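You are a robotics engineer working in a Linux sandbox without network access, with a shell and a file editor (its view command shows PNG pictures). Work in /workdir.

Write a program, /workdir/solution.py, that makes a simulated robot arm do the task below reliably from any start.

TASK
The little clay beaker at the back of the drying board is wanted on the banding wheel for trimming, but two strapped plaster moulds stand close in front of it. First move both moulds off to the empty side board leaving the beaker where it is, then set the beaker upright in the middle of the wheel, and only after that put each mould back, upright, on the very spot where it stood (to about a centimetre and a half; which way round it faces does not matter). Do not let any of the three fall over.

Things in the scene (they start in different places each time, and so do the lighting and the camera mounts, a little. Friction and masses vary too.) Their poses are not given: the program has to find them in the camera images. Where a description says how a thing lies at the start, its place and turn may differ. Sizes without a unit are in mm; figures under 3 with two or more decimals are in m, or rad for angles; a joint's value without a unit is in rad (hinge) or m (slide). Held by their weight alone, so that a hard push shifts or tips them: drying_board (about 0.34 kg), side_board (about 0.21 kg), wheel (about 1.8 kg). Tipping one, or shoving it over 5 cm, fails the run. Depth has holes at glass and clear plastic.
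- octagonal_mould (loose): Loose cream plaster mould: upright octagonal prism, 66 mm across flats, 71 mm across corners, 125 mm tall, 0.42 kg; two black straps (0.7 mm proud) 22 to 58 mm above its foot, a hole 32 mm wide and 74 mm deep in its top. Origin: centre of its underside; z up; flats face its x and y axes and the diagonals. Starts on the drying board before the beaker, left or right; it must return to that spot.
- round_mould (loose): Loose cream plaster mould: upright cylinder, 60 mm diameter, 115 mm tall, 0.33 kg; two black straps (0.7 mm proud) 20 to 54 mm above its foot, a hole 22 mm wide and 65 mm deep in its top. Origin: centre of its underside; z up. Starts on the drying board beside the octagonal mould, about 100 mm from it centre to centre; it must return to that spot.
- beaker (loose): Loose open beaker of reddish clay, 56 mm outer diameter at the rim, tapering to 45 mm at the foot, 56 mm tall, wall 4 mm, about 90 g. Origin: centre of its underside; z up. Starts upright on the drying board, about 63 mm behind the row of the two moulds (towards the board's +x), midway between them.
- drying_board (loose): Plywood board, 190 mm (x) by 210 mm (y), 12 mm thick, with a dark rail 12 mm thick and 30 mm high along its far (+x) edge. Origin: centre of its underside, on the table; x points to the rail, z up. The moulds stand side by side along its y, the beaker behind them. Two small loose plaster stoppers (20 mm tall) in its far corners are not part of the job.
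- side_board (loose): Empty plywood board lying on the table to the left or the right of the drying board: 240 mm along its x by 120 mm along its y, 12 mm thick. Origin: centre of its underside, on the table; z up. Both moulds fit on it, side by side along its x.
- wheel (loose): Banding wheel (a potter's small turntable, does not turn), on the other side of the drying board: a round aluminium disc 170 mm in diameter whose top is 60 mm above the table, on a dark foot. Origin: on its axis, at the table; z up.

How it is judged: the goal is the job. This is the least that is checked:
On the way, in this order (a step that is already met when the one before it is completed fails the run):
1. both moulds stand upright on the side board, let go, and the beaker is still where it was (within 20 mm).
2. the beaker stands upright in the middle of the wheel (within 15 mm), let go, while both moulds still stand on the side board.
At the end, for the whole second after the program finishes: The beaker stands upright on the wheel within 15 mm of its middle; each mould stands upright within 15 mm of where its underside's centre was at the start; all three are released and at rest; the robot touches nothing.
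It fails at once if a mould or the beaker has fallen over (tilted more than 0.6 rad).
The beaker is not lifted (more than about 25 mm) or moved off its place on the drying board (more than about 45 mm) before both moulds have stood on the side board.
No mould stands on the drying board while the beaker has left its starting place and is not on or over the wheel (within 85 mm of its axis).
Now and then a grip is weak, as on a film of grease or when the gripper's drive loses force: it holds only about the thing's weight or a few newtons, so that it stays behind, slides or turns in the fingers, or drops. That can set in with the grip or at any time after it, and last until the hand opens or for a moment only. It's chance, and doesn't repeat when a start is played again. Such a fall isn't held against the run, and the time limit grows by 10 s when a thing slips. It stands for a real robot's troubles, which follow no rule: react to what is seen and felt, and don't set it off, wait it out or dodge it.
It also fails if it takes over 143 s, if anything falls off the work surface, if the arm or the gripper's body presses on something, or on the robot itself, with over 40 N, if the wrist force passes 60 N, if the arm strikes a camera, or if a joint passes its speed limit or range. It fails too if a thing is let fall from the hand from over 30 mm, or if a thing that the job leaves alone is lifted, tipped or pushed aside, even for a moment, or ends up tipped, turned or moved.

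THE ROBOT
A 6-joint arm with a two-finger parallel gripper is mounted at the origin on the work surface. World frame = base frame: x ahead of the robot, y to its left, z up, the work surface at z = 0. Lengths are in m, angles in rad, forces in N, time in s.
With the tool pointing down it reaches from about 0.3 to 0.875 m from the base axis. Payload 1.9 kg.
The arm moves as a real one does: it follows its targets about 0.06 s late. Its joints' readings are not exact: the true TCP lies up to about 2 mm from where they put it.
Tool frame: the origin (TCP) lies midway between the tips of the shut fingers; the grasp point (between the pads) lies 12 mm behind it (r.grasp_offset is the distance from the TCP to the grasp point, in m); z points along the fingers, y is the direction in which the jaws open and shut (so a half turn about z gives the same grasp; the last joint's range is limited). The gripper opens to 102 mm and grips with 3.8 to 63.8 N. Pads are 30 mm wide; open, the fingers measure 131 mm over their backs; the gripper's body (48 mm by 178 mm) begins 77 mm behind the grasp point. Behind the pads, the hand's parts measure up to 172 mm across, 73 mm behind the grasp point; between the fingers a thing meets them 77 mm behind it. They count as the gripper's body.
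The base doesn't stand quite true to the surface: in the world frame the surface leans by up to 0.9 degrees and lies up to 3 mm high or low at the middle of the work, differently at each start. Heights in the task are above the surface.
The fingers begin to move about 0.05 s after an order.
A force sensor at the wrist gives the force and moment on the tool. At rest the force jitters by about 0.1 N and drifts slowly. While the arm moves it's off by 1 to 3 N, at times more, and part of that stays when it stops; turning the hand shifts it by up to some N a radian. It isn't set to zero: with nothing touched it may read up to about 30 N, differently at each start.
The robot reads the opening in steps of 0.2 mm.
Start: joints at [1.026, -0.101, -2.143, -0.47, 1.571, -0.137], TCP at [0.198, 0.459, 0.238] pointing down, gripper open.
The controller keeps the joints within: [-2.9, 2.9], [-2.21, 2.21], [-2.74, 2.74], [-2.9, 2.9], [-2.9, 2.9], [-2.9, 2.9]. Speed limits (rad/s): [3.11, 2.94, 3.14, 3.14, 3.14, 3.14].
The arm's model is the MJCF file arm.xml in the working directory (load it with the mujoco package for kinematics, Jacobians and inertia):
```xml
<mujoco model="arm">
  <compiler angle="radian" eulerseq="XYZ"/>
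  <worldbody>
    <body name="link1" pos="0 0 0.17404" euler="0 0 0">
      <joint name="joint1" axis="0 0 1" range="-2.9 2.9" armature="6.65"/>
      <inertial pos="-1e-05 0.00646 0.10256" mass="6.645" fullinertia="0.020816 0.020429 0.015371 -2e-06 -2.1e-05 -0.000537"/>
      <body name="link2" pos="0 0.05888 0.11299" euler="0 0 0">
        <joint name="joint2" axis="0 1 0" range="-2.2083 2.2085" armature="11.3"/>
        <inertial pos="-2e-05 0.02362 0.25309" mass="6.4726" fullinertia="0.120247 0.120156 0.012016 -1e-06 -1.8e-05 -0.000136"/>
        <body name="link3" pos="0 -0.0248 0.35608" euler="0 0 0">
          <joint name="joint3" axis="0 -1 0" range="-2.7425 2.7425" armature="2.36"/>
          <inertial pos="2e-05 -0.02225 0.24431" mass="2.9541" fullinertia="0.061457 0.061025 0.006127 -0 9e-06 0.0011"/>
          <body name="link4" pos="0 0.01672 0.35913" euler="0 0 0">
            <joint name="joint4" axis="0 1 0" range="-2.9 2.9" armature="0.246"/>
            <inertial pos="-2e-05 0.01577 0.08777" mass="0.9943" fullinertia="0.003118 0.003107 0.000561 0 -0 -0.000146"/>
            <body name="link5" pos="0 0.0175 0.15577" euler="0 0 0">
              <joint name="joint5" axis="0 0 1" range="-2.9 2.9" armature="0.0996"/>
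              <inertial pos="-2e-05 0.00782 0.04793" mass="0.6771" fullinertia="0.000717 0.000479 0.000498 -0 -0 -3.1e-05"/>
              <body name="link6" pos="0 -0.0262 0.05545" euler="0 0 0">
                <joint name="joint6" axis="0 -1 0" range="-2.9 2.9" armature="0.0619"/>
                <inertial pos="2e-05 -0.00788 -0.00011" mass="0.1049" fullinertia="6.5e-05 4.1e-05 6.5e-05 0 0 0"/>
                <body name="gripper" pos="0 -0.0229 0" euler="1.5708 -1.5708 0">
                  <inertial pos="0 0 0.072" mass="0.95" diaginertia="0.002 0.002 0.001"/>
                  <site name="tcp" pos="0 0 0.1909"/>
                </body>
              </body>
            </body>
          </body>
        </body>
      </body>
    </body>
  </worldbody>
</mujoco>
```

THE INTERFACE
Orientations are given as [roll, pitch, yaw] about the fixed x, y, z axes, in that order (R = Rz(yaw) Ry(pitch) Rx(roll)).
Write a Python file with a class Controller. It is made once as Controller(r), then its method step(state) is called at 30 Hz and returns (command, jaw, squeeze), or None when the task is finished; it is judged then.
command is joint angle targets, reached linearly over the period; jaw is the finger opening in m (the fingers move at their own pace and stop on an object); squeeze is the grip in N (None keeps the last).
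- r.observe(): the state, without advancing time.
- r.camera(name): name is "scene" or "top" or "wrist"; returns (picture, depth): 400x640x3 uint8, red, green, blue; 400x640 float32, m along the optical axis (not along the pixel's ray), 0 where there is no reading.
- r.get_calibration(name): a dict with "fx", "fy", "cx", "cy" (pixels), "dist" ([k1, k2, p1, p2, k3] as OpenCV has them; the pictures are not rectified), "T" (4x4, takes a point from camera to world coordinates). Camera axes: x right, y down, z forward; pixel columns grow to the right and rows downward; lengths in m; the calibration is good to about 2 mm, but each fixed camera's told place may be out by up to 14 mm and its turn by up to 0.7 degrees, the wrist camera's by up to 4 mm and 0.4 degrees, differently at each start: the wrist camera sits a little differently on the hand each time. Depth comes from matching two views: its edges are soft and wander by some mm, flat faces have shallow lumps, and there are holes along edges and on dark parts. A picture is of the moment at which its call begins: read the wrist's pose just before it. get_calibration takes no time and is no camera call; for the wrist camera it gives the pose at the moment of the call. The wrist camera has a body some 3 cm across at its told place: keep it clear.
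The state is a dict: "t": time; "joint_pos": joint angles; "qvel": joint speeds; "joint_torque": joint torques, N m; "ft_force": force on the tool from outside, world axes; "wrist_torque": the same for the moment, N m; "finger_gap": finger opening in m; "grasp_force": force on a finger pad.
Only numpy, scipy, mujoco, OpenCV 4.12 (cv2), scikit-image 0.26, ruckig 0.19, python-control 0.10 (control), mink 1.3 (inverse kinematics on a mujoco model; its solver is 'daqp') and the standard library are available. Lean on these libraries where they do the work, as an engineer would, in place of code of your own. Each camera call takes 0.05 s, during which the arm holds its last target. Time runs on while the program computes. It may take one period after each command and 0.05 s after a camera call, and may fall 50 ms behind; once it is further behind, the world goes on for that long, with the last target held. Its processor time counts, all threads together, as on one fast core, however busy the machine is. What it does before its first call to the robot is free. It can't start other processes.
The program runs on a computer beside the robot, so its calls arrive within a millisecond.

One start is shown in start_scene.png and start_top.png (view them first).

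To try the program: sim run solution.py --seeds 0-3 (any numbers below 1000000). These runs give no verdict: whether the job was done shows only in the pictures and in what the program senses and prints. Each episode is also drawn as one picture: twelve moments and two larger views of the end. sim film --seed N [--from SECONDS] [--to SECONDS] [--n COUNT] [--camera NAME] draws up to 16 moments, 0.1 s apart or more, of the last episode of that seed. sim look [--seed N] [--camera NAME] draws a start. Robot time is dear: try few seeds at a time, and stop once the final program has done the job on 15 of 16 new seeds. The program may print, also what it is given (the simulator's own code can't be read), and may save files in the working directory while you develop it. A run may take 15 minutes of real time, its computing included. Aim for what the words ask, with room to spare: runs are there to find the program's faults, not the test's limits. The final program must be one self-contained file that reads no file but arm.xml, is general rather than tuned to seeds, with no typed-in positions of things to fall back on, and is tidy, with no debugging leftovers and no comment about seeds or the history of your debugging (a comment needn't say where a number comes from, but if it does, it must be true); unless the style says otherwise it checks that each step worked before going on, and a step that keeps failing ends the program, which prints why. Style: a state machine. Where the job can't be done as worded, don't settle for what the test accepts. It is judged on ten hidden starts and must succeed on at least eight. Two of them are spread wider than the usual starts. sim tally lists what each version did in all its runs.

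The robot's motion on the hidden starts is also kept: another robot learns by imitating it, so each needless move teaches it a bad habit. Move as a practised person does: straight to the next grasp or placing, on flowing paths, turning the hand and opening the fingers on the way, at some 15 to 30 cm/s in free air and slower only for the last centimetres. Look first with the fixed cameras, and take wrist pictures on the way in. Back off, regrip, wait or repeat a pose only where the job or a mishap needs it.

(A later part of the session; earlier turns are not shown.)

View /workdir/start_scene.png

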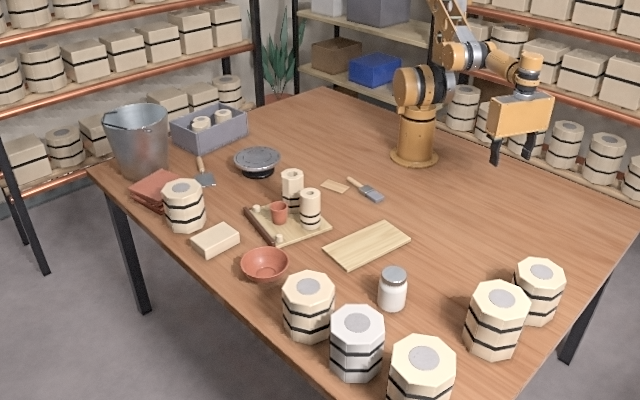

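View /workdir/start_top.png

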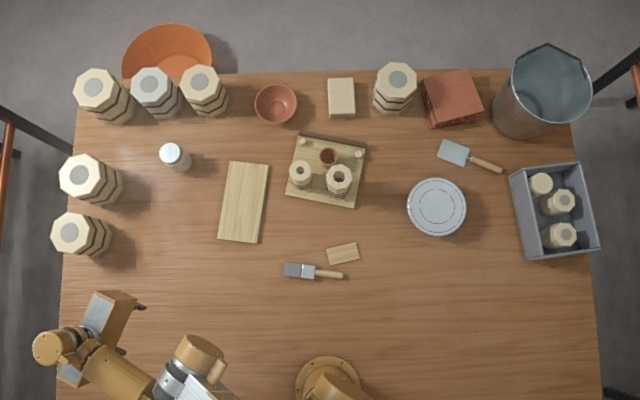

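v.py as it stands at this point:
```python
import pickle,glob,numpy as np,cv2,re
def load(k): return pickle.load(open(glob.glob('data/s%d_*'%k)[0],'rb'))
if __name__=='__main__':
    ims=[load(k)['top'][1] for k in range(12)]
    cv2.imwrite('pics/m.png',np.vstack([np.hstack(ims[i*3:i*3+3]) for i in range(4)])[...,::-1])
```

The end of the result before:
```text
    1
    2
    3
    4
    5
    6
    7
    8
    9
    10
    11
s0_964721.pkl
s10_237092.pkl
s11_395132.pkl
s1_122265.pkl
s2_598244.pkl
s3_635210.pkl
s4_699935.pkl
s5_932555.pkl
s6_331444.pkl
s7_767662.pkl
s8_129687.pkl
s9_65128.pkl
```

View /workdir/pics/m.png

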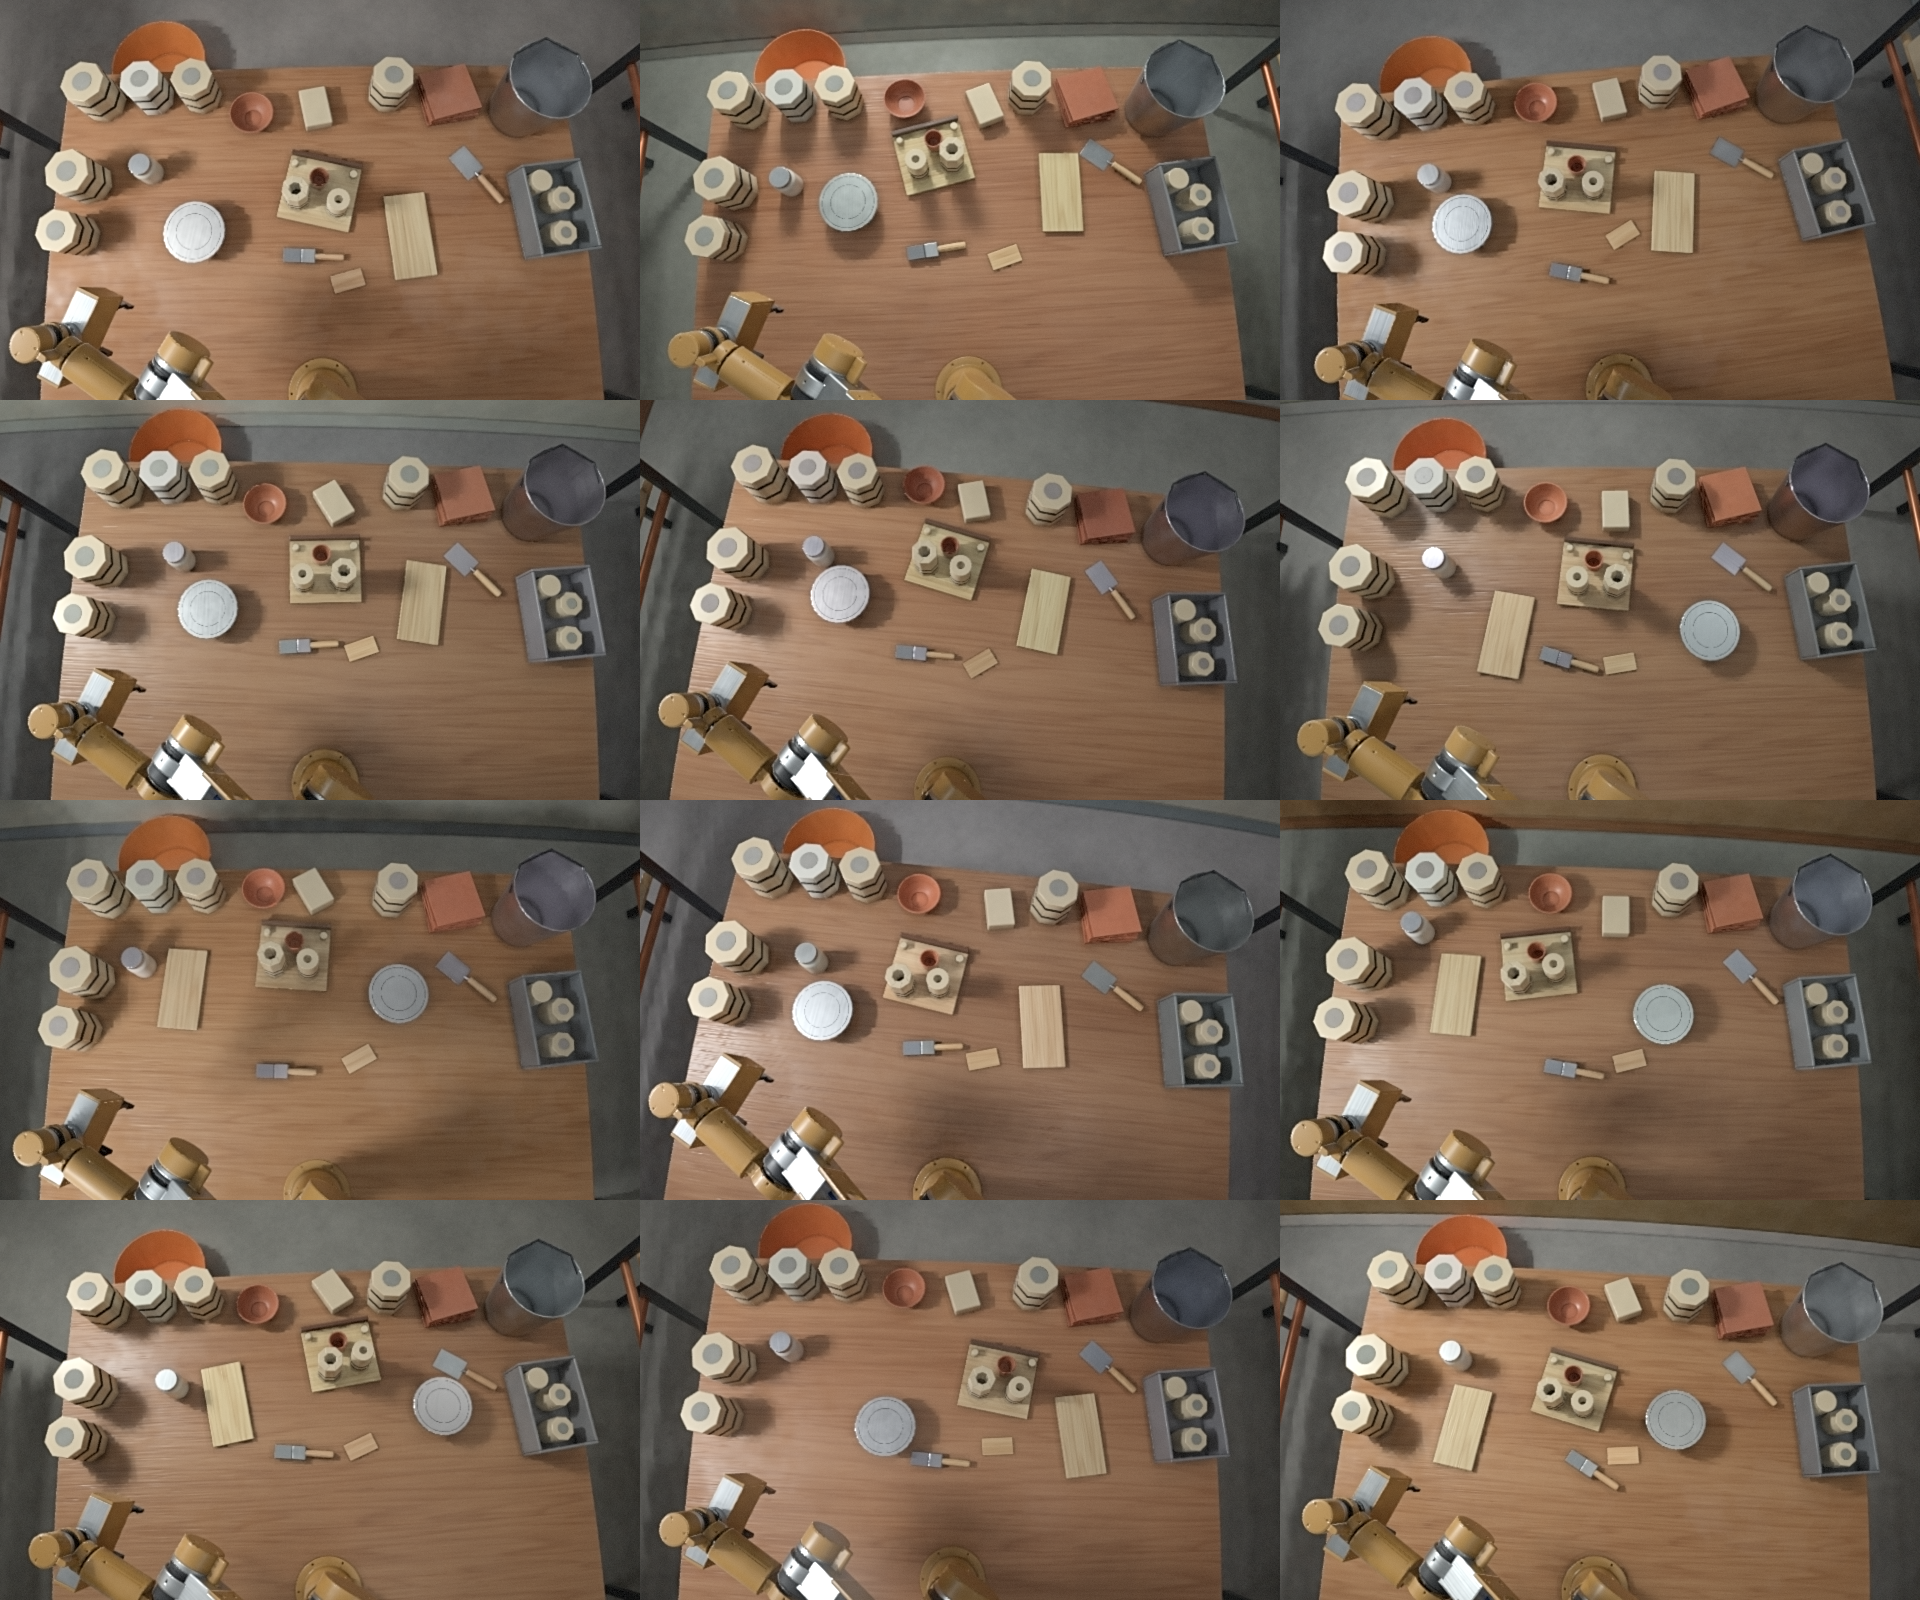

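```bash
cd /workdir; cat > v2.py <<'E'
from v import *
def cloud(cal,dep):
    K=np.array([[cal['fx'],0,cal['cx']],[0,cal['fy'],cal['cy']],[0,0,1]])
    u,v=np.meshgrid(np.arange(640.),np.arange(400.))
    n=cv2.undistortPoints(np.stack([u,v],-1).reshape(-1,1,2),K,cal['dist']).reshape(400,640,2)
    P=np.dstack([n*dep[...,None],dep]); T=cal['T']
    return P@T[:3,:3].T+T[:3,3]
if __name__=='__main__':
  rows=[]
  for k,n in((0,'top'),(6,'top'),(0,'scene')):
    cal,im,dep=load(k)[n]; P=cloud(cal,dep)
    z=P[...,2]
    c=cv2.applyColorMap(np.clip((z+.02)/.17*255,0,255).astype(np.uint8),cv2.COLORMAP_TURBO); c[dep==0]=0
    c2=cv2.applyColorMap(np.clip((z+.025)/.05*255,0,255).astype(np.uint8),cv2.COLORMAP_TURBO); c2[dep==0]=0
    sl=np.s_[110:310,120:480]
    rows.append(np.hstack([cv2.resize(a[sl],None,fx=1.8,fy=1.8,interpolation=0) for a in (im[...,::-1],c,c2)]))
  cal,im,dep=load(2)['wrist']; P=cloud(cal,dep);z=P[...,2]
  c=cv2.applyColorMap(np.clip((z+.02)/.35*255,0,255).astype(np.uint8),cv2.COLORMAP_TURBO); c[dep==0]=0
  c2=cv2.applyColorMap(np.clip((z+.025)/.05*255,0,255).astype(np.uint8),cv2.COLORMAP_TURBO); c2[dep==0]=0
  rows.append(cv2.resize(np.hstack([im[...,::-1],c,c2]),(rows[0].shape[1],405)))
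  cv2.imwrite('pics/m.png',np.vstack(rows))
  import mujoco
  m=mujoco.MjModel.from_xml_path('arm.xml');d=mujoco.MjData(m)
  np.set_printoptions(precision=4,suppress=True)
  for k in range(4):
    D=load(k); d.qpos[:]=D['state']['joint_pos'];mujoco.mj_forward(m,d)
    T=np.eye(4);T[:3,:3]=d.site_xmat[0].reshape(3,3);T[:3,3]=d.site_xpos[0]
    print(T, np.linalg.inv(T)@D['wrist'][0]['T'],D['go'],D['wrist'][0]['fx'])
E
python v2.py
```

View /workdir/pics/m.png

```text
[[ 0.3966  0.918  -0.001   0.198 ]
 [ 0.918  -0.3966 -0.0016  0.4586]
 [-0.0019 -0.0003 -1.      0.2377]
 [ 0.      0.      0.      1.    ]] [[-0.     -0.9727 -0.2319  0.0675]
 [ 1.     -0.0004  0.0013  0.0029]
 [-0.0014 -0.2319  0.9727 -0.1703]
 [ 0.      0.      0.      1.    ]] 0.0115 294.21089545231445
[[ 0.3966  0.918  -0.0008  0.198 ]
 [ 0.918  -0.3966 -0.0013  0.4586]
 [-0.0015 -0.0002 -1.      0.2379]
 [ 0.      0.      0.      1.    ]] [[-0.     -0.9727 -0.2319  0.0675]
 [ 1.     -0.0003  0.0013  0.0029]
 [-0.0014 -0.2319  0.9727 -0.1703]
 [ 0.      0.      0.      1.    ]] 0.0115 294.21089545231445
[[ 0.3966  0.918  -0.001   0.198 ]
 [ 0.918  -0.3966 -0.0016  0.4586]
 [-0.0019 -0.0003 -1.      0.2377]
 [ 0.      0.      0.      1.    ]] [[-0.     -0.9727 -0.2319  0.0675]
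 [ 1.     -0.0003  0.0013  0.0029]
 [-0.0014 -0.2319  0.9727 -0.1703]
 [ 0.      0.      0.      1.    ]] 0.0115 294.21089545231445
[[ 0.3966  0.918  -0.001   0.198 ]
 [ 0.918  -0.3966 -0.0016  0.4586]
 [-0.0019 -0.0003 -1.      0.2377]
 [ 0.      0.      0.      1.    ]] [[-0.     -0.9727 -0.2319  0.0675]
 [ 1.     -0.0004  0.0014  0.0029]
 [-0.0014 -0.2319  0.9727 -0.1703]
 [ 0.      0.      0.      1.    ]] 0.0115 294.21089545231445
```

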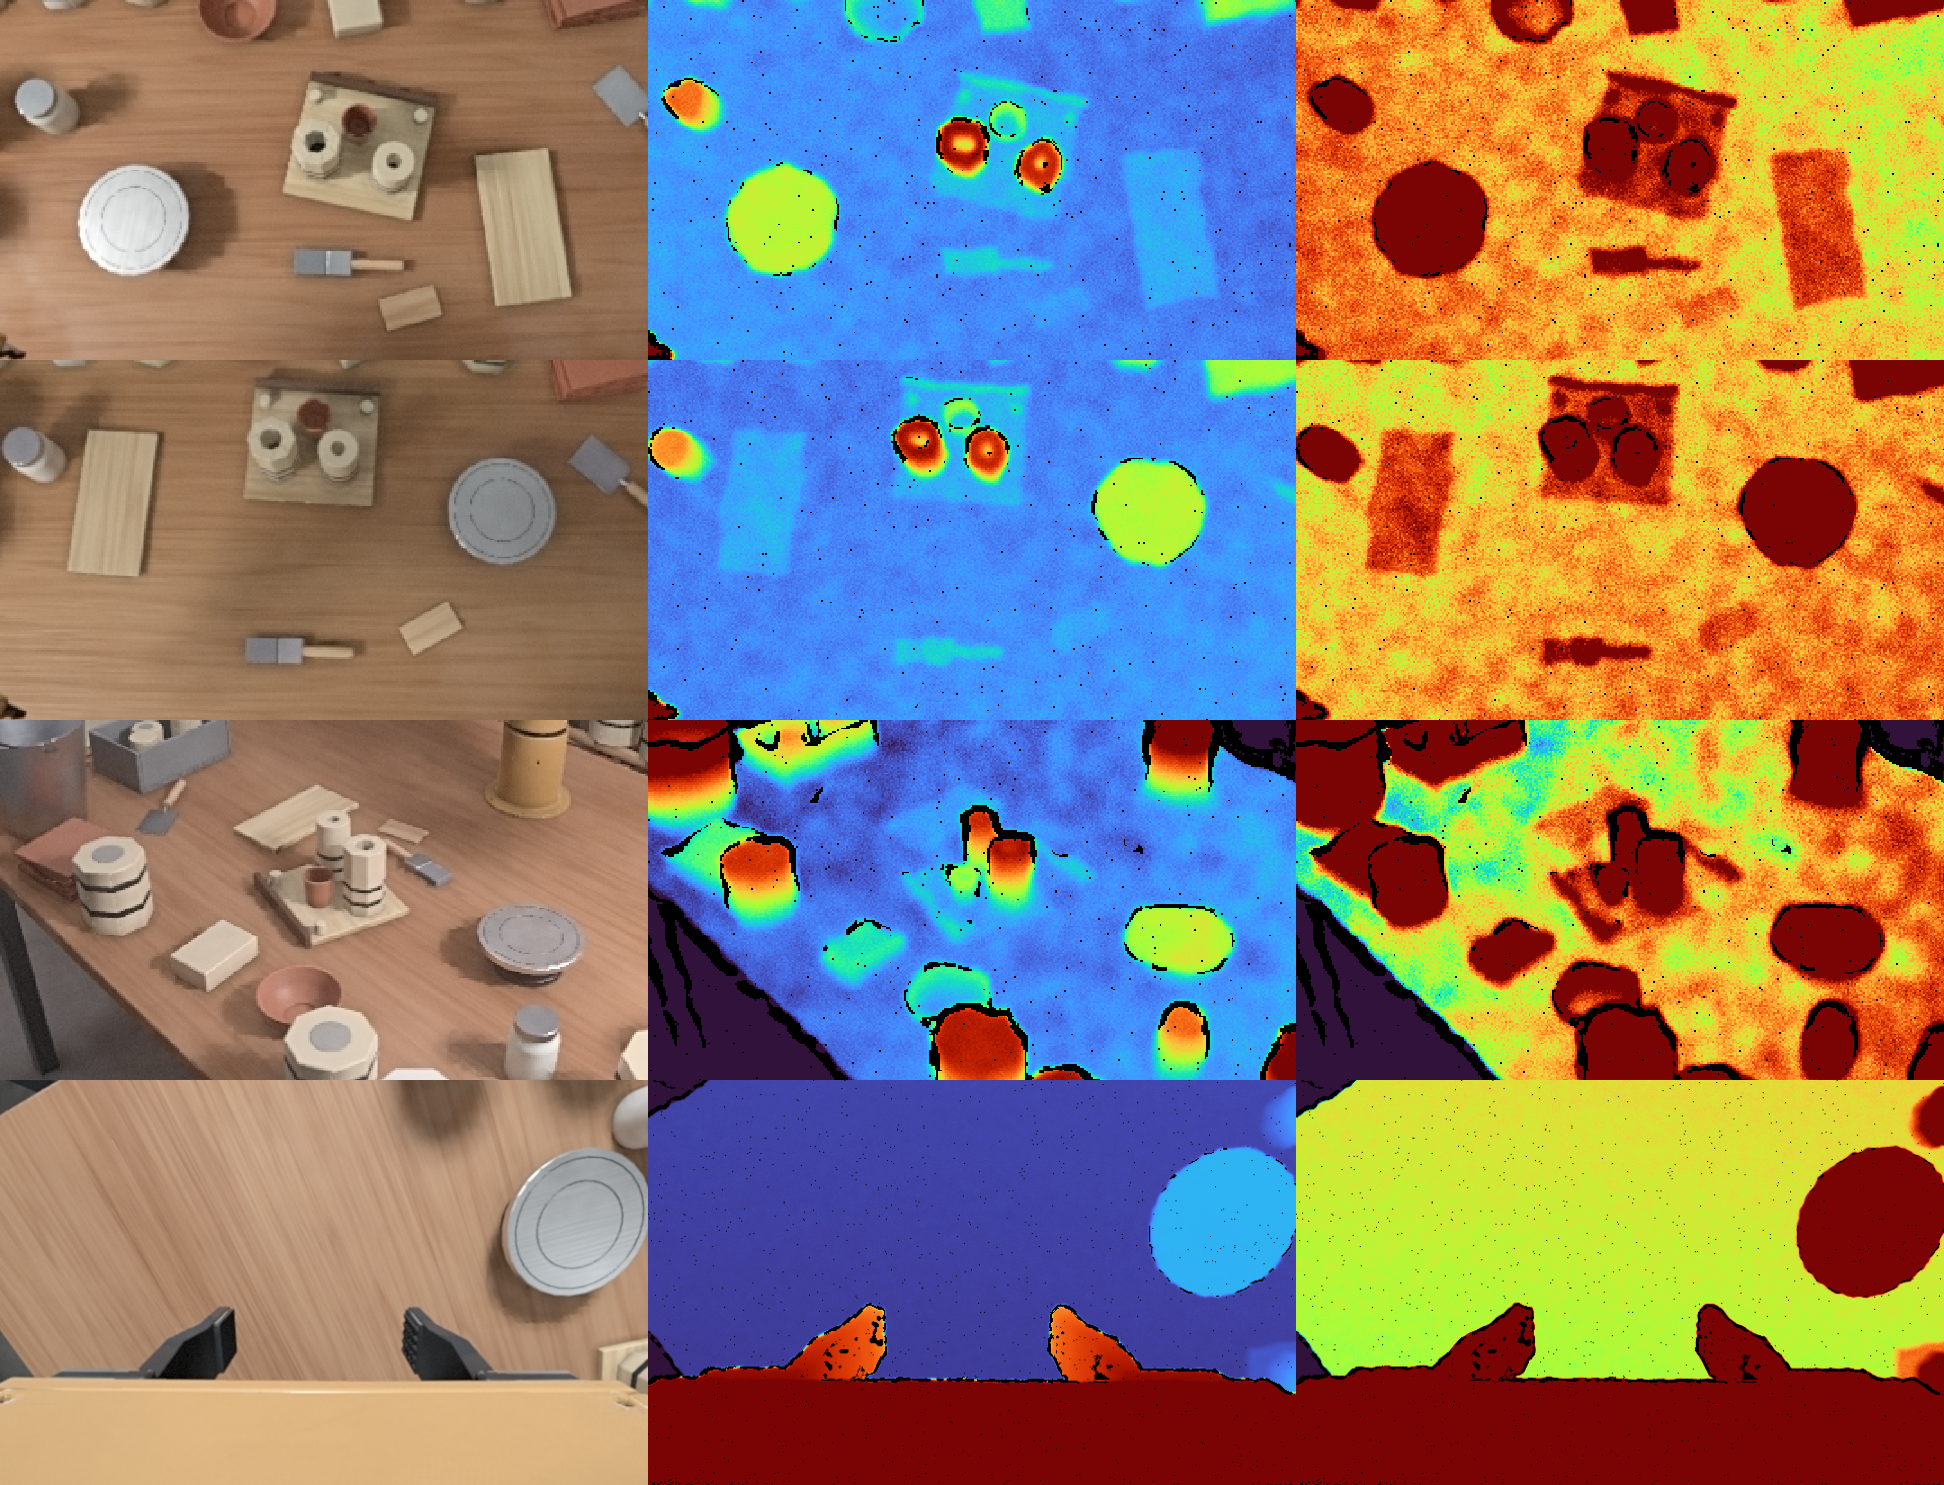

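```bash
cd /workdir; cat > v3.py <<'E'
from v2 import *
import mujoco
np.set_printoptions(precision=1,suppress=True,linewidth=150)
m=mujoco.MjModel.from_xml_path('arm.xml');d=mujoco.MjData(m)
rows=[]
for k in range(12):
    D=load(k); d.qpos[:]=D['state']['joint_pos'];mujoco.mj_forward(m,d)
    T=np.eye(4);T[:3,:3]=d.site_xmat[0].reshape(3,3);T[:3,3]=d.site_xpos[0]
    cal,im,dep=D['wrist']; c=dict(cal); c['T']=np.linalg.inv(T)@cal['T']
    P=cloud(c,dep)*1000
    ok=(dep>0)&(P[...,2]<8)&(P[...,2]>-75)&(abs(P[...,0])<25)&(abs(P[...,1])<100)&(im.max(2)<130)
    out=[]
    for s in(-1,1):
        Q=P[ok&(P[...,1]*s>0)]
        t=Q[Q[:,2]>-25]
        inner=t[(t[:,0]<8)&(t[:,2]<-5)]
        out+=[np.median(inner[:,1]),np.percentile(t[:,0],90),np.percentile(t[:,2],98)]
        if k==0:
            for z in range(-70,5,10):
                q=Q[abs(Q[:,2]-z)<3]
                if len(q): print(z,np.percentile(q[:,1],[2,98]),np.percentile(q[:,0],[2,98]))
    print(k,np.array(out),(out[0]+out[3])/2, D['state']['ft_force'])
    if k<4:
        c2=cv2.applyColorMap(np.clip((P[...,2]+90)/100*255,0,255).astype(np.uint8),cv2.COLORMAP_TURBO); c2[dep==0]=0
        rows.append(np.hstack([cv2.resize(a[205:310,130:510],None,fx=2.5,fy=2.5,interpolation=0) for a in(im[...,::-1],c2)]))
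cv2.imwrite('pics/m.png',np.vstack(rows))
E
python v3.py
```

View /workdir/pics/m.png

```text
-70 [-64.6 -53.4] [ 6.4 14.6]
-60 [-68.  -52.9] [-0.6 14.1]
-50 [-66.2 -54.6] [-5.9 13.8]
-40 [-65.8 -52.1] [-11.5  14.1]
-30 [-58.1 -49.2] [-13.7  14.2]
-20 [-66.4 -49. ] [-17.7  13.9]
-10 [-72.6 -48.8] [-17.7  13.8]
0 [-86.5 -50.3] [-20.9  12.2]
-70 [56.2 66.1] [ 6.7 14.6]
-60 [57.7 69.9] [ 0.8 14.4]
-50 [57.4 67.8] [-5.8 14.5]
-40 [54.6 69.7] [-11.   14.6]
-30 [52.1 62.7] [-13.8  14.4]
-20 [51.6 65.5] [-18.   13.9]
-10 [51.8 74.6] [-13.6  14.5]
0 [52.7 76.9] [-18.3  12.2]
0 [-49.5  13.5   3.5  52.3  13.7   4.6] 1.406608149730129 [ 3.   5.5 -9.2]
1 [-53.5  13.8   2.9  48.9  14.1   2.4] -2.3225683091224028 [ 0.8 -5.4 -2.4]
2 [-50.2  13.5   3.5  52.2  12.9   4.1] 1.0025650903506218 [-0.2 -1.9 -7.9]
3 [-50.7  15.8   1.3  51.7  15.6   3. ] 0.486050756789016 [2.6 0.1 0.4]
4 [-51.1  16.3   4.1  51.7  16.5   4.1] 0.3049606023406959 [-6.6 -0.6 -2. ]
5 [-49.6  18.8   4.1  52.5  18.3   4.5] 1.4555566834664013 [ 1.2 -6.4 -1.3]
6 [-49.3  15.5   1.4  52.4  16.2   2. ] 1.522520292509352 [-2.8  7.4  0.8]
7 [-51.8  15.3   3.4  50.3  15.7   3.3] -0.7796104045891639 [ 1.6 -5.2  0.6]
8 [-51.9  15.    6.1  50.5  14.5   3.6] -0.7200753488412417 [-0.2  0.2  4.7]
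9 [-48.8  16.3   3.2  52.7  16.3   1.4] 1.9579875675086917 [-2.9 -1.9 -4. ]
10 [-53.6  13.9   3.4  49.1  13.5   3.7] -2.238381050766705 [1.9 9.6 5.6]
11 [-49.8  12.6   4.1  52.8  12.9   4.5] 1.5091024520741065 [-4.3  2.8 -3.4]
```

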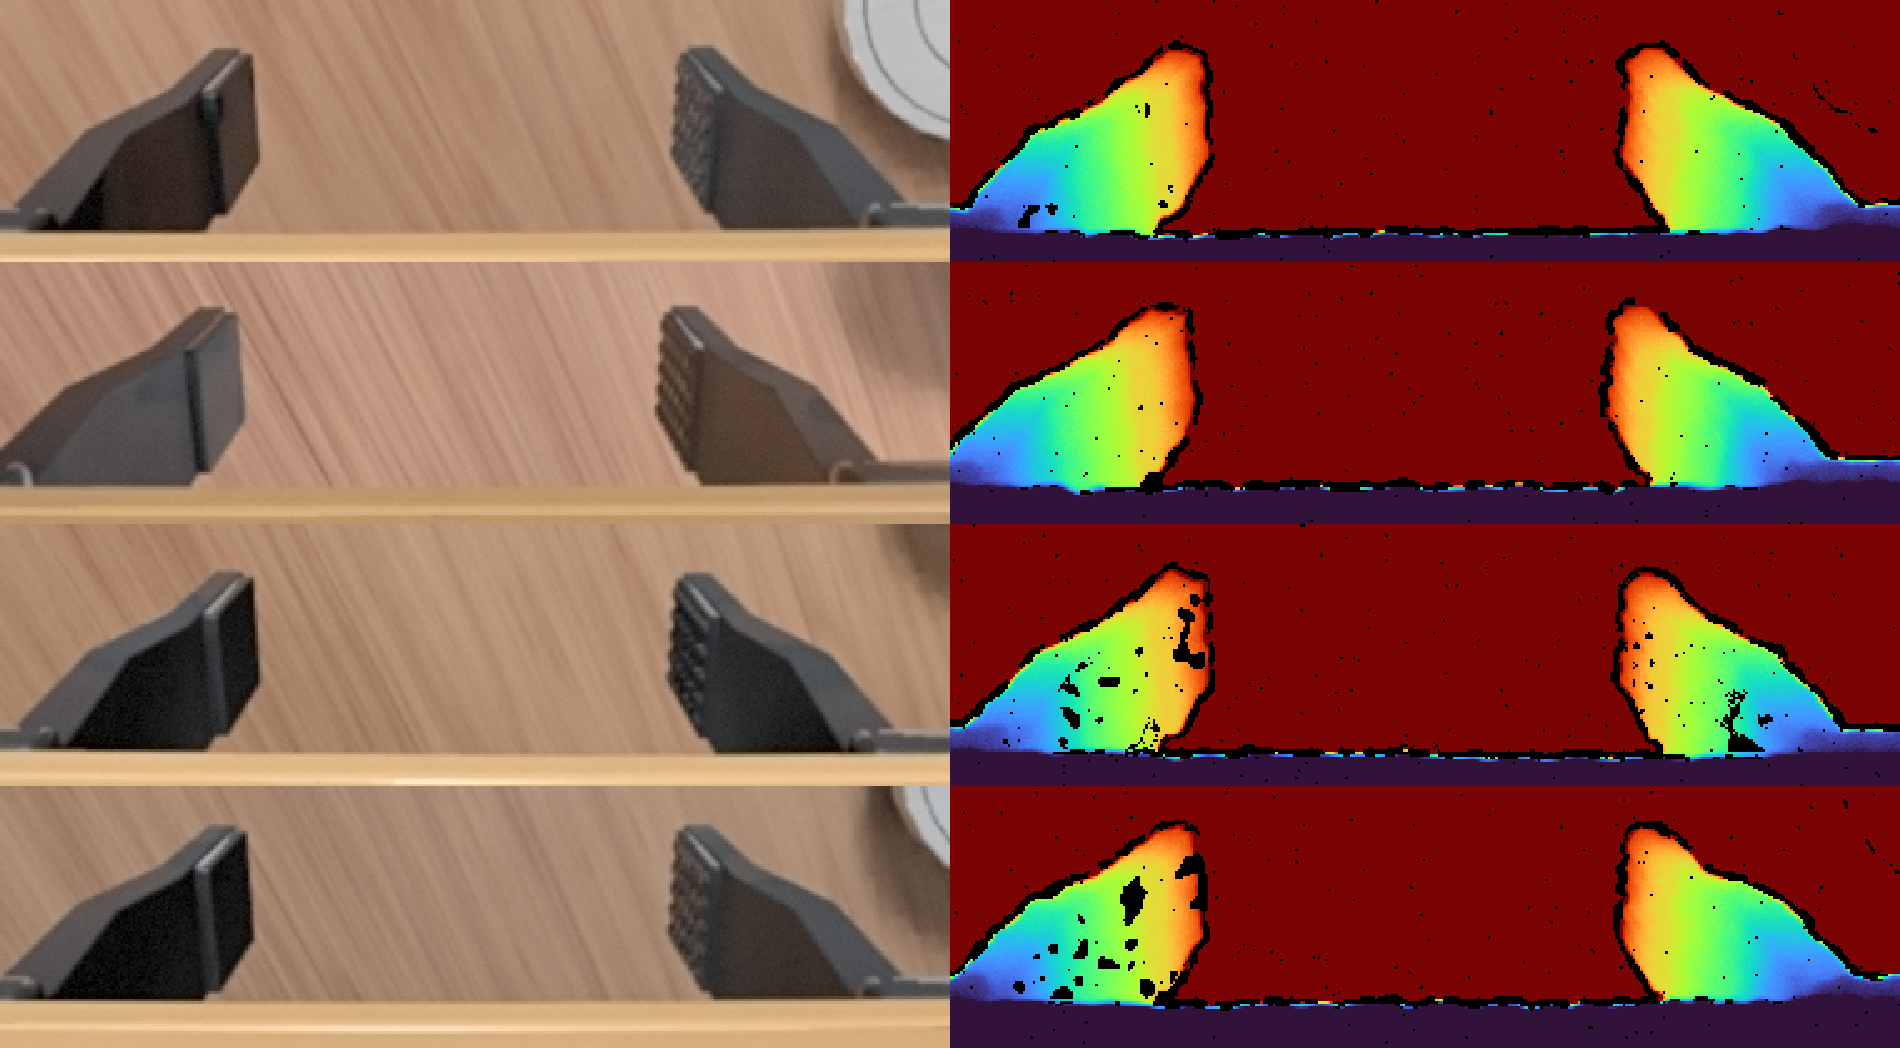

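```bash
cd /workdir; cat > p1.py <<'E'
"""Move two moulds aside, set the beaker on the banding wheel, put the moulds back.

The top camera maps the table once; wrist pictures on the way in refine every grasp and
placing.  A state machine (class Controller) works through the five transfers.
"""
from dataclasses import dataclass, field
from itertools import permutations

import cv2
import mink
import mujoco
import numpy as np
from ruckig import ControlInterface, InputParameter, Ruckig, Synchronization, Trajectory
from scipy import ndimage
from scipy.optimize import least_squares
from scipy.spatial.transform import Rotation

cv2.setNumThreads(1)

DT = 1 / 30

# Sizes from the task description.
BOARD_HEIGHT = 0.012
SIDE_BOARD = (0.240, 0.120)
WHEEL_RADIUS = 0.085
WHEEL_HEIGHT = 0.060
MOULD_SPACING = 0.100
BEAKER_BEHIND = 0.063
PAD_HALF_WIDTH = 0.015
FINGER_THICKNESS = 0.0145
JAW_MAX = 0.102


class Failure(Exception):
    """The job cannot go on; the message says why."""


@dataclass(eq=False)
class Thing:
    """A piece to be moved: its shape, how to hold it, and where it is believed to stand."""
    name: str
    width: float          # between the pads
    radius: float         # of the circle round it
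    height: float
    bore: float           # radius of the opening in its top
    weight: float
    grip_depth: float     # fingertips below its top
    squeeze: float
    faceted: bool = False
    foot: np.ndarray = None     # centre of its underside
    facing: float = None        # heading of one flat, if it is faceted and has been seen

    @property
    def top(self):
        return self.foot[2] + self.height

    @property
    def opening(self):
        return min(2 * self.radius + 0.024, JAW_MAX)


def make_things():
    return (Thing("octagonal mould", 0.066, 0.036, 0.125, 0.016, 4.1, 0.050, 30.0, faceted=True),
            Thing("round mould", 0.060, 0.031, 0.115, 0.011, 3.2, 0.047, 30.0),
            Thing("beaker", 0.056, 0.028, 0.056, 0.024, 0.9, 0.026, 12.0))


def unit(angle):
    return np.array([np.cos(angle), np.sin(angle)])


def heading(vector):
    return np.arctan2(vector[1], vector[0])


def wrap(angle, period):
    return (angle + period / 2) % period - period / 2


def norm(vectors):
    return np.linalg.norm(vectors, axis=-1)


# ---------------------------------------------------------------- cameras

class Camera:
    """Takes pictures with one camera and turns them into views."""

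    def __init__(self, robot, name):
        self.robot, self.name = robot, name
        cal = robot.get_calibration(name)
        self.matrix = np.array([[cal["fx"], 0, cal["cx"]], [0, cal["fy"], cal["cy"]], [0, 0, 1]])
        self.dist = np.asarray(cal["dist"], float)
        rays, _ = cv2.initInverseRectificationMap(self.matrix, self.dist, None, np.eye(3),
                                                  (640, 400), cv2.CV_32FC2)
        self.rays = np.dstack([rays, np.ones((400, 640), np.float32)])
        self.correction = np.eye(4)

    def shoot(self):
        pose = self.robot.get_calibration(self.name)["T"] @ self.correction
        return View(self, pose, *self.robot.camera(self.name))


class View:
    """One picture, with a world point for each pixel that has depth."""

    def __init__(self, camera, pose, picture, depth):
        self.camera, self.pose, self.picture = camera, pose, picture
        depth = cv2.medianBlur(depth, 3)
        self.valid = depth > 0
        self.points = cv2.transform(camera.rays * depth[..., None], pose[:3])

    def pixels(self, points):
        """Image positions (column, row) of world points."""
        local = (points - self.pose[:3, 3]) @ self.pose[:3, :3]
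        flat = local[..., :2] / np.maximum(local[..., 2:], 1e-3)
        k1, k2, _, _, k3 = self.camera.dist
        r2 = np.minimum((flat ** 2).sum(-1, keepdims=True), 2.0)
        flat = flat * (1 + r2 * (k1 + r2 * (k2 + r2 * k3)))
        return flat * np.diag(self.camera.matrix)[:2] + self.camera.matrix[:2, 2]


def fit_table(view):
    """Coefficients (a, b, c) of the table's plane z = a x + b y + c."""
    points = view.points[::4, ::4][view.valid[::4, ::4]].astype(float)
    points = points[(np.abs(points[:, 2]) < 0.05) & (norm(points[:, :2]) < 0.9)]
    if len(points) < 500:
        raise Failure(f"the {view.camera.name} camera does not see the table")
    design = np.c_[points[:, :2], np.ones(len(points))]
    plane = np.array([0, 0, np.median(points[:, 2])])
    for band in (0.025, 0.012, 0.007, 0.005, 0.005):
        near = np.abs(points[:, 2] - design @ plane) < band
        plane = np.linalg.lstsq(design[near], points[near, 2], rcond=None)[0]
    return plane


# ---------------------------------------------------------------- the table seen from above

class TableMap:
    """Heights above the table and colours on a grid, from the top camera."""

    CELL = 0.004
    ORIGIN = np.array([0.15, -0.80])
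    SHAPE = (210, 400)

    def __init__(self, view, tcp):
        plane = fit_table(view)
        points = view.points
        height = points[..., 2] - cv2.transform(points[..., :2], plane[None])
        keep = view.valid & ~self.arm_mask(points, height, tcp) & (height > -0.03)
        cells = np.rint((points[keep][:, :2] - self.ORIGIN) / self.CELL).astype(int)
        inside = (cells >= 0).all(1) & (cells < self.SHAPE).all(1)
        index = tuple(cells[inside].T)
        height, colour = height[keep][inside], view.picture[keep][inside]
        self.height = np.full(self.SHAPE, -0.03, np.float32)
        np.maximum.at(self.height, index, height)
        uppermost = height == self.height[index]
        self.colour = np.zeros(self.SHAPE + (3,), np.float32)
        self.colour[index[0][uppermost], index[1][uppermost]] = colour[uppermost]
        self.height = cv2.medianBlur(self.height, 3)
        self.xy = np.moveaxis(np.indices(self.SHAPE), 0, -1) * self.CELL + self.ORIGIN
        self.in_reach = np.abs(norm(self.xy) - 0.59) < 0.30

    @staticmethod
    def arm_mask(points, height, tcp):
        along = np.array([unit(heading(tcp)), unit(heading(tcp) + np.pi / 2)])
        local = cv2.transform(points[..., :2], along)
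        arm = (height > 0.19) & (local[..., 0] < norm(tcp[:2]) + 0.15) & (np.abs(local[..., 1]) < 0.2)
        return cv2.dilate(arm.astype(np.uint8), np.ones((13, 13), np.uint8)) > 0

    def at_height(self, height, tolerance):
        """1 where the surface is at that height, falling to 0 at the tolerance."""
        return np.clip(1.5 * (1 - np.abs(self.height - height) / tolerance), 0, 1)

    def offsets(self, reach):
        steps = np.arange(-round(reach / self.CELL), round(reach / self.CELL) + 1) * self.CELL
        return np.stack(np.meshgrid(steps, steps, indexing="ij"), -1)

    def match(self, evidence, inner, outer):
        """Mean evidence within a shape less that in its border, for each place of the shape."""
        border = outer & ~inner
        kernel = (inner / inner.sum() - border / border.sum()).astype(np.float32)
        return cv2.filter2D(evidence, -1, kernel, borderType=cv2.BORDER_CONSTANT) * self.in_reach

    def match_disc(self, evidence, radius):
        distance = norm(self.offsets(radius + 0.016))
        return self.match(evidence, distance < radius, distance < radius + 0.016)

    def peaks(self, score, least):
        best = (score == cv2.dilate(score, np.ones((11, 11), np.uint8))) & (score > least)
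        return [(self.xy[i, j], score[i, j]) for i, j in zip(*np.nonzero(best))]

    def centroid(self, evidence, near, radius):
        weights = evidence * (norm(self.xy - near) < radius)
        return np.tensordot(weights, self.xy, 2) / weights.sum()

    def clay(self):
        """1 where the colour is that of the reddish clay."""
        red, green, _ = np.moveaxis(self.colour, -1, 0)
        return ((red > 1.45 * green) & (red > 20)).astype(np.float32)

    def find_wheel(self):
        grey = np.ptp(self.colour, axis=-1) <= 0.25 * self.colour.max(-1)
        evidence = self.at_height(WHEEL_HEIGHT, 0.018) * grey
        found = self.peaks(self.match_disc(evidence, WHEEL_RADIUS), 0.5)
        if not found:
            raise Failure("the banding wheel is not to be seen")
        return self.centroid(evidence, max(found, key=lambda peak: peak[1])[0], WHEEL_RADIUS + 0.01)

    def find_group(self):
        """Places of the octagonal mould, the round mould and the beaker, known by their layout."""
        tall = self.at_height(BOARD_HEIGHT + 0.112, 0.04)
        pot = self.clay() * self.at_height(BOARD_HEIGHT + 0.030, 0.045).clip(0, 0.3) / 0.3
        moulds = self.peaks(self.match_disc(tall, 0.032), 0.35)
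        beakers = self.peaks(self.match_disc(pot, 0.027), 0.25)
        groups = []
        for (left, _), (right, _) in permutations(moulds, 2):
            behind = unit(heading(left - right) - np.pi / 2)
            for beaker, _ in beakers:
                misfit = (abs(norm(left - right) - MOULD_SPACING)
                          + norm((left + right) / 2 + BEAKER_BEHIND * behind - beaker))
                groups.append((misfit, left, right, beaker))
        misfit, left, right, beaker = min(groups, key=lambda g: g[0], default=(np.inf, 0, 0, 0))
        if misfit > 0.06:
            raise Failure("the two moulds with the beaker behind them are not to be seen")
        pair = []
        for place in (left, right):
            top = np.percentile(self.height[norm(self.xy - place) < 0.03], 70)
            pair.append((top, self.centroid(self.at_height(top, 0.015), place, 0.045)))
        (_, short), (_, high) = sorted(pair, key=lambda mould: mould[0])
        return high, short, self.centroid(pot, beaker, 0.036)

    def find_side_board(self, group, wheel):
        """Centre and heading of the side board, which lies across the group from the wheel."""
        evidence = self.at_height(BOARD_HEIGHT + 0.001, 0.011)
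        allowed = ((self.xy - group) @ (wheel - group) < 0) & (norm(self.xy - group) > 0.15)
        offsets = self.offsets(0.16)

        def fit(angle):
            outside = np.maximum(np.abs(offsets @ unit(angle)) - SIDE_BOARD[0] / 2,
                                 np.abs(offsets @ unit(angle + np.pi / 2)) - SIDE_BOARD[1] / 2)
            score = self.match(evidence, outside < 0, outside < 0.016) * allowed
            return score.max(), angle, self.xy.reshape(-1, 2)[score.argmax()]

        _, rough, _ = max(map(fit, np.radians(np.arange(-90, 90, 12))), key=lambda f: f[0])
        score, angle, centre = max(map(fit, rough + np.radians(np.arange(-6, 7, 2))), key=lambda f: f[0])
        if score < 0.35:
            raise Failure("the side board is not to be seen")
        return centre, angle

    def clutter(self, things):
        """Points (x, y, height) of all that stands above the boards, but for the given things."""
        raised = self.height > BOARD_HEIGHT + 0.008
        points = np.c_[self.xy[raised], self.height[raised]]
        for thing in things:
            distance = norm(points[:, :2] - thing.foot[:2])
            blur = np.where(points[:, 2] > 0.048, 0.035, 0.014)
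            points = points[distance > thing.radius + blur]
        return points
E
cat > t1.py <<'E'
from v import load
from p1 import *
import time
class R:
    def __init__(s,D): s.D=D
    def get_calibration(s,n): return s.D[n][0]
    def camera(s,n): return s.D[n][1:]
np.set_printoptions(precision=3,suppress=True,linewidth=170)
ims=[]
for k in range(12):
    r=R(load(k)); t=time.process_time()
    c=Camera(r,'top');t1=time.process_time(); v=c.shoot(); m=TableMap(v,np.array([.198,.459,.238]));t2=time.process_time()
    w=m.find_wheel(); g=m.find_group();t3=time.process_time(); sb,a=m.find_side_board((g[0]+g[1])/2,w);t4=time.process_time()
    mid=(g[0]+g[1])/2
    print(k,w,*g,sb,round(np.degrees(a)),'sp',norm(g[0]-g[1]).round(3),norm(g[2]-mid).round(3),np.diff([t,t1,t2,t3,t4]),fit_table(Camera(r,'wrist').shoot()))
    th=make_things()
    for x,p in zip(th,g): x.foot=np.r_[p,0]
    im=cv2.applyColorMap(np.clip((m.height+.01)/.16*255,0,255).astype(np.uint8),cv2.COLORMAP_TURBO)
    cl=m.clutter(th); ij=np.rint((cl[:,:2]-m.ORIGIN)/m.CELL).astype(int); im[ij[:,0],ij[:,1]]//=2
    im=cv2.resize(im,None,fx=2,fy=2,interpolation=0)
    px=lambda p:tuple(int(x) for x in ((p-m.ORIGIN)/m.CELL*2+1)[::-1])
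    for p,rr in zip((w,)+g,(.085,.036,.03,.028)): cv2.circle(im,px(p),int(rr/.002),(255,255,255))
    cv2.polylines(im,[np.array([px(sb+i*.12*unit(a)+j*.06*unit(a+np.pi/2)) for i,j in((1,1),(1,-1),(-1,-1),(-1,1))])],True,(255,255,255))
    ims.append(im[::-1,::-1][:350,80:720])
cv2.imwrite('pics/m.png',np.vstack([np.hstack(ims[i*3:i*3+3]) for i in range(4)]))
P=v.points[v.valid][::997]; print(np.abs(v.pixels(P)-np.argwhere(v.valid)[::997,::-1]).max())
E
python t1.py
```

View /workdir/pics/m.png

```text
0 [0.452 0.345] [0.544 0.062] [ 0.512 -0.05 ] [ 0.598 -0.004] [ 0.43 -0.26] 4 sp 0.116 0.071 [0.049 0.044 0.038 0.117] [-0.005  0.01   0.005]
1 [0.527 0.339] [0.645 0.034] [0.622 0.137] [0.709 0.091] [ 0.542 -0.284] -2 sp 0.105 0.076 [0.053 0.033 0.032 0.117] [-0.013 -0.002  0.006]
2 [0.508 0.395] [0.581 0.123] [0.569 0.013] [0.651 0.056] [ 0.486 -0.212] -10 sp 0.111 0.077 [0.053 0.035 0.034 0.124] [ 0.007  0.01  -0.003]
3 [0.477 0.335] [ 0.571 -0.047] [0.565 0.065] [0.65  0.019] [ 0.518 -0.288] -10 sp 0.112 0.083 [0.044 0.035 0.054 0.13 ] [ 0.012  0.004 -0.008]
4 [0.512 0.365] [0.632 0.125] [0.605 0.024] [0.688 0.062] [ 0.522 -0.236] -8 sp 0.104 0.071 [0.046 0.032 0.039 0.123] [-0.01  -0.004  0.003]
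5 [ 0.427 -0.308] [ 0.56  -0.045] [0.564 0.058] [0.636 0.015] [0.43  0.268] -10 sp 0.103 0.074 [0.047 0.035 0.033 0.123] [ 0.001  0.013 -0.002]
6 [ 0.552 -0.228] [0.637 0.13 ] [0.626 0.028] [0.706 0.07 ] [0.566 0.4  ] -4 sp 0.102 0.075 [0.045 0.035 0.034 0.127] [-0.012  0.002  0.012]
7 [0.448 0.401] [0.553 0.187] [0.555 0.084] [0.635 0.125] [ 0.486 -0.224] 6 sp 0.103 0.082 [0.047 0.036 0.034 0.129] [ 0.008  0.008 -0.   ]
8 [ 0.492 -0.195] [0.576 0.219] [0.606 0.116] [0.668 0.175] [0.542 0.408] -4 sp 0.107 0.077 [0.047 0.033 0.031 0.13 ] [-0.001 -0.003  0.003]
9 [ 0.507 -0.342] [ 0.633 -0.025] [ 0.658 -0.116] [ 0.724 -0.056] [0.558 0.284] 8 sp 0.094 0.079 [0.046 0.031 0.035 0.118] [-0.006 -0.002  0.004]
10 [0.428 0.205] [ 0.553 -0.062] [ 0.534 -0.162] [ 0.613 -0.136] [ 0.418 -0.364] 6 sp 0.102 0.074 [0.045 0.032 0.033 0.117] [-0.012  0.007  0.004]
11 [ 0.471 -0.199] [0.515 0.153] [0.49  0.064] [0.587 0.102] [0.418 0.416] -8 sp 0.092 0.085 [0.046 0.032 0.046 0.118] [ 0.012 -0.008 -0.008]
0.0062550153894562754
```

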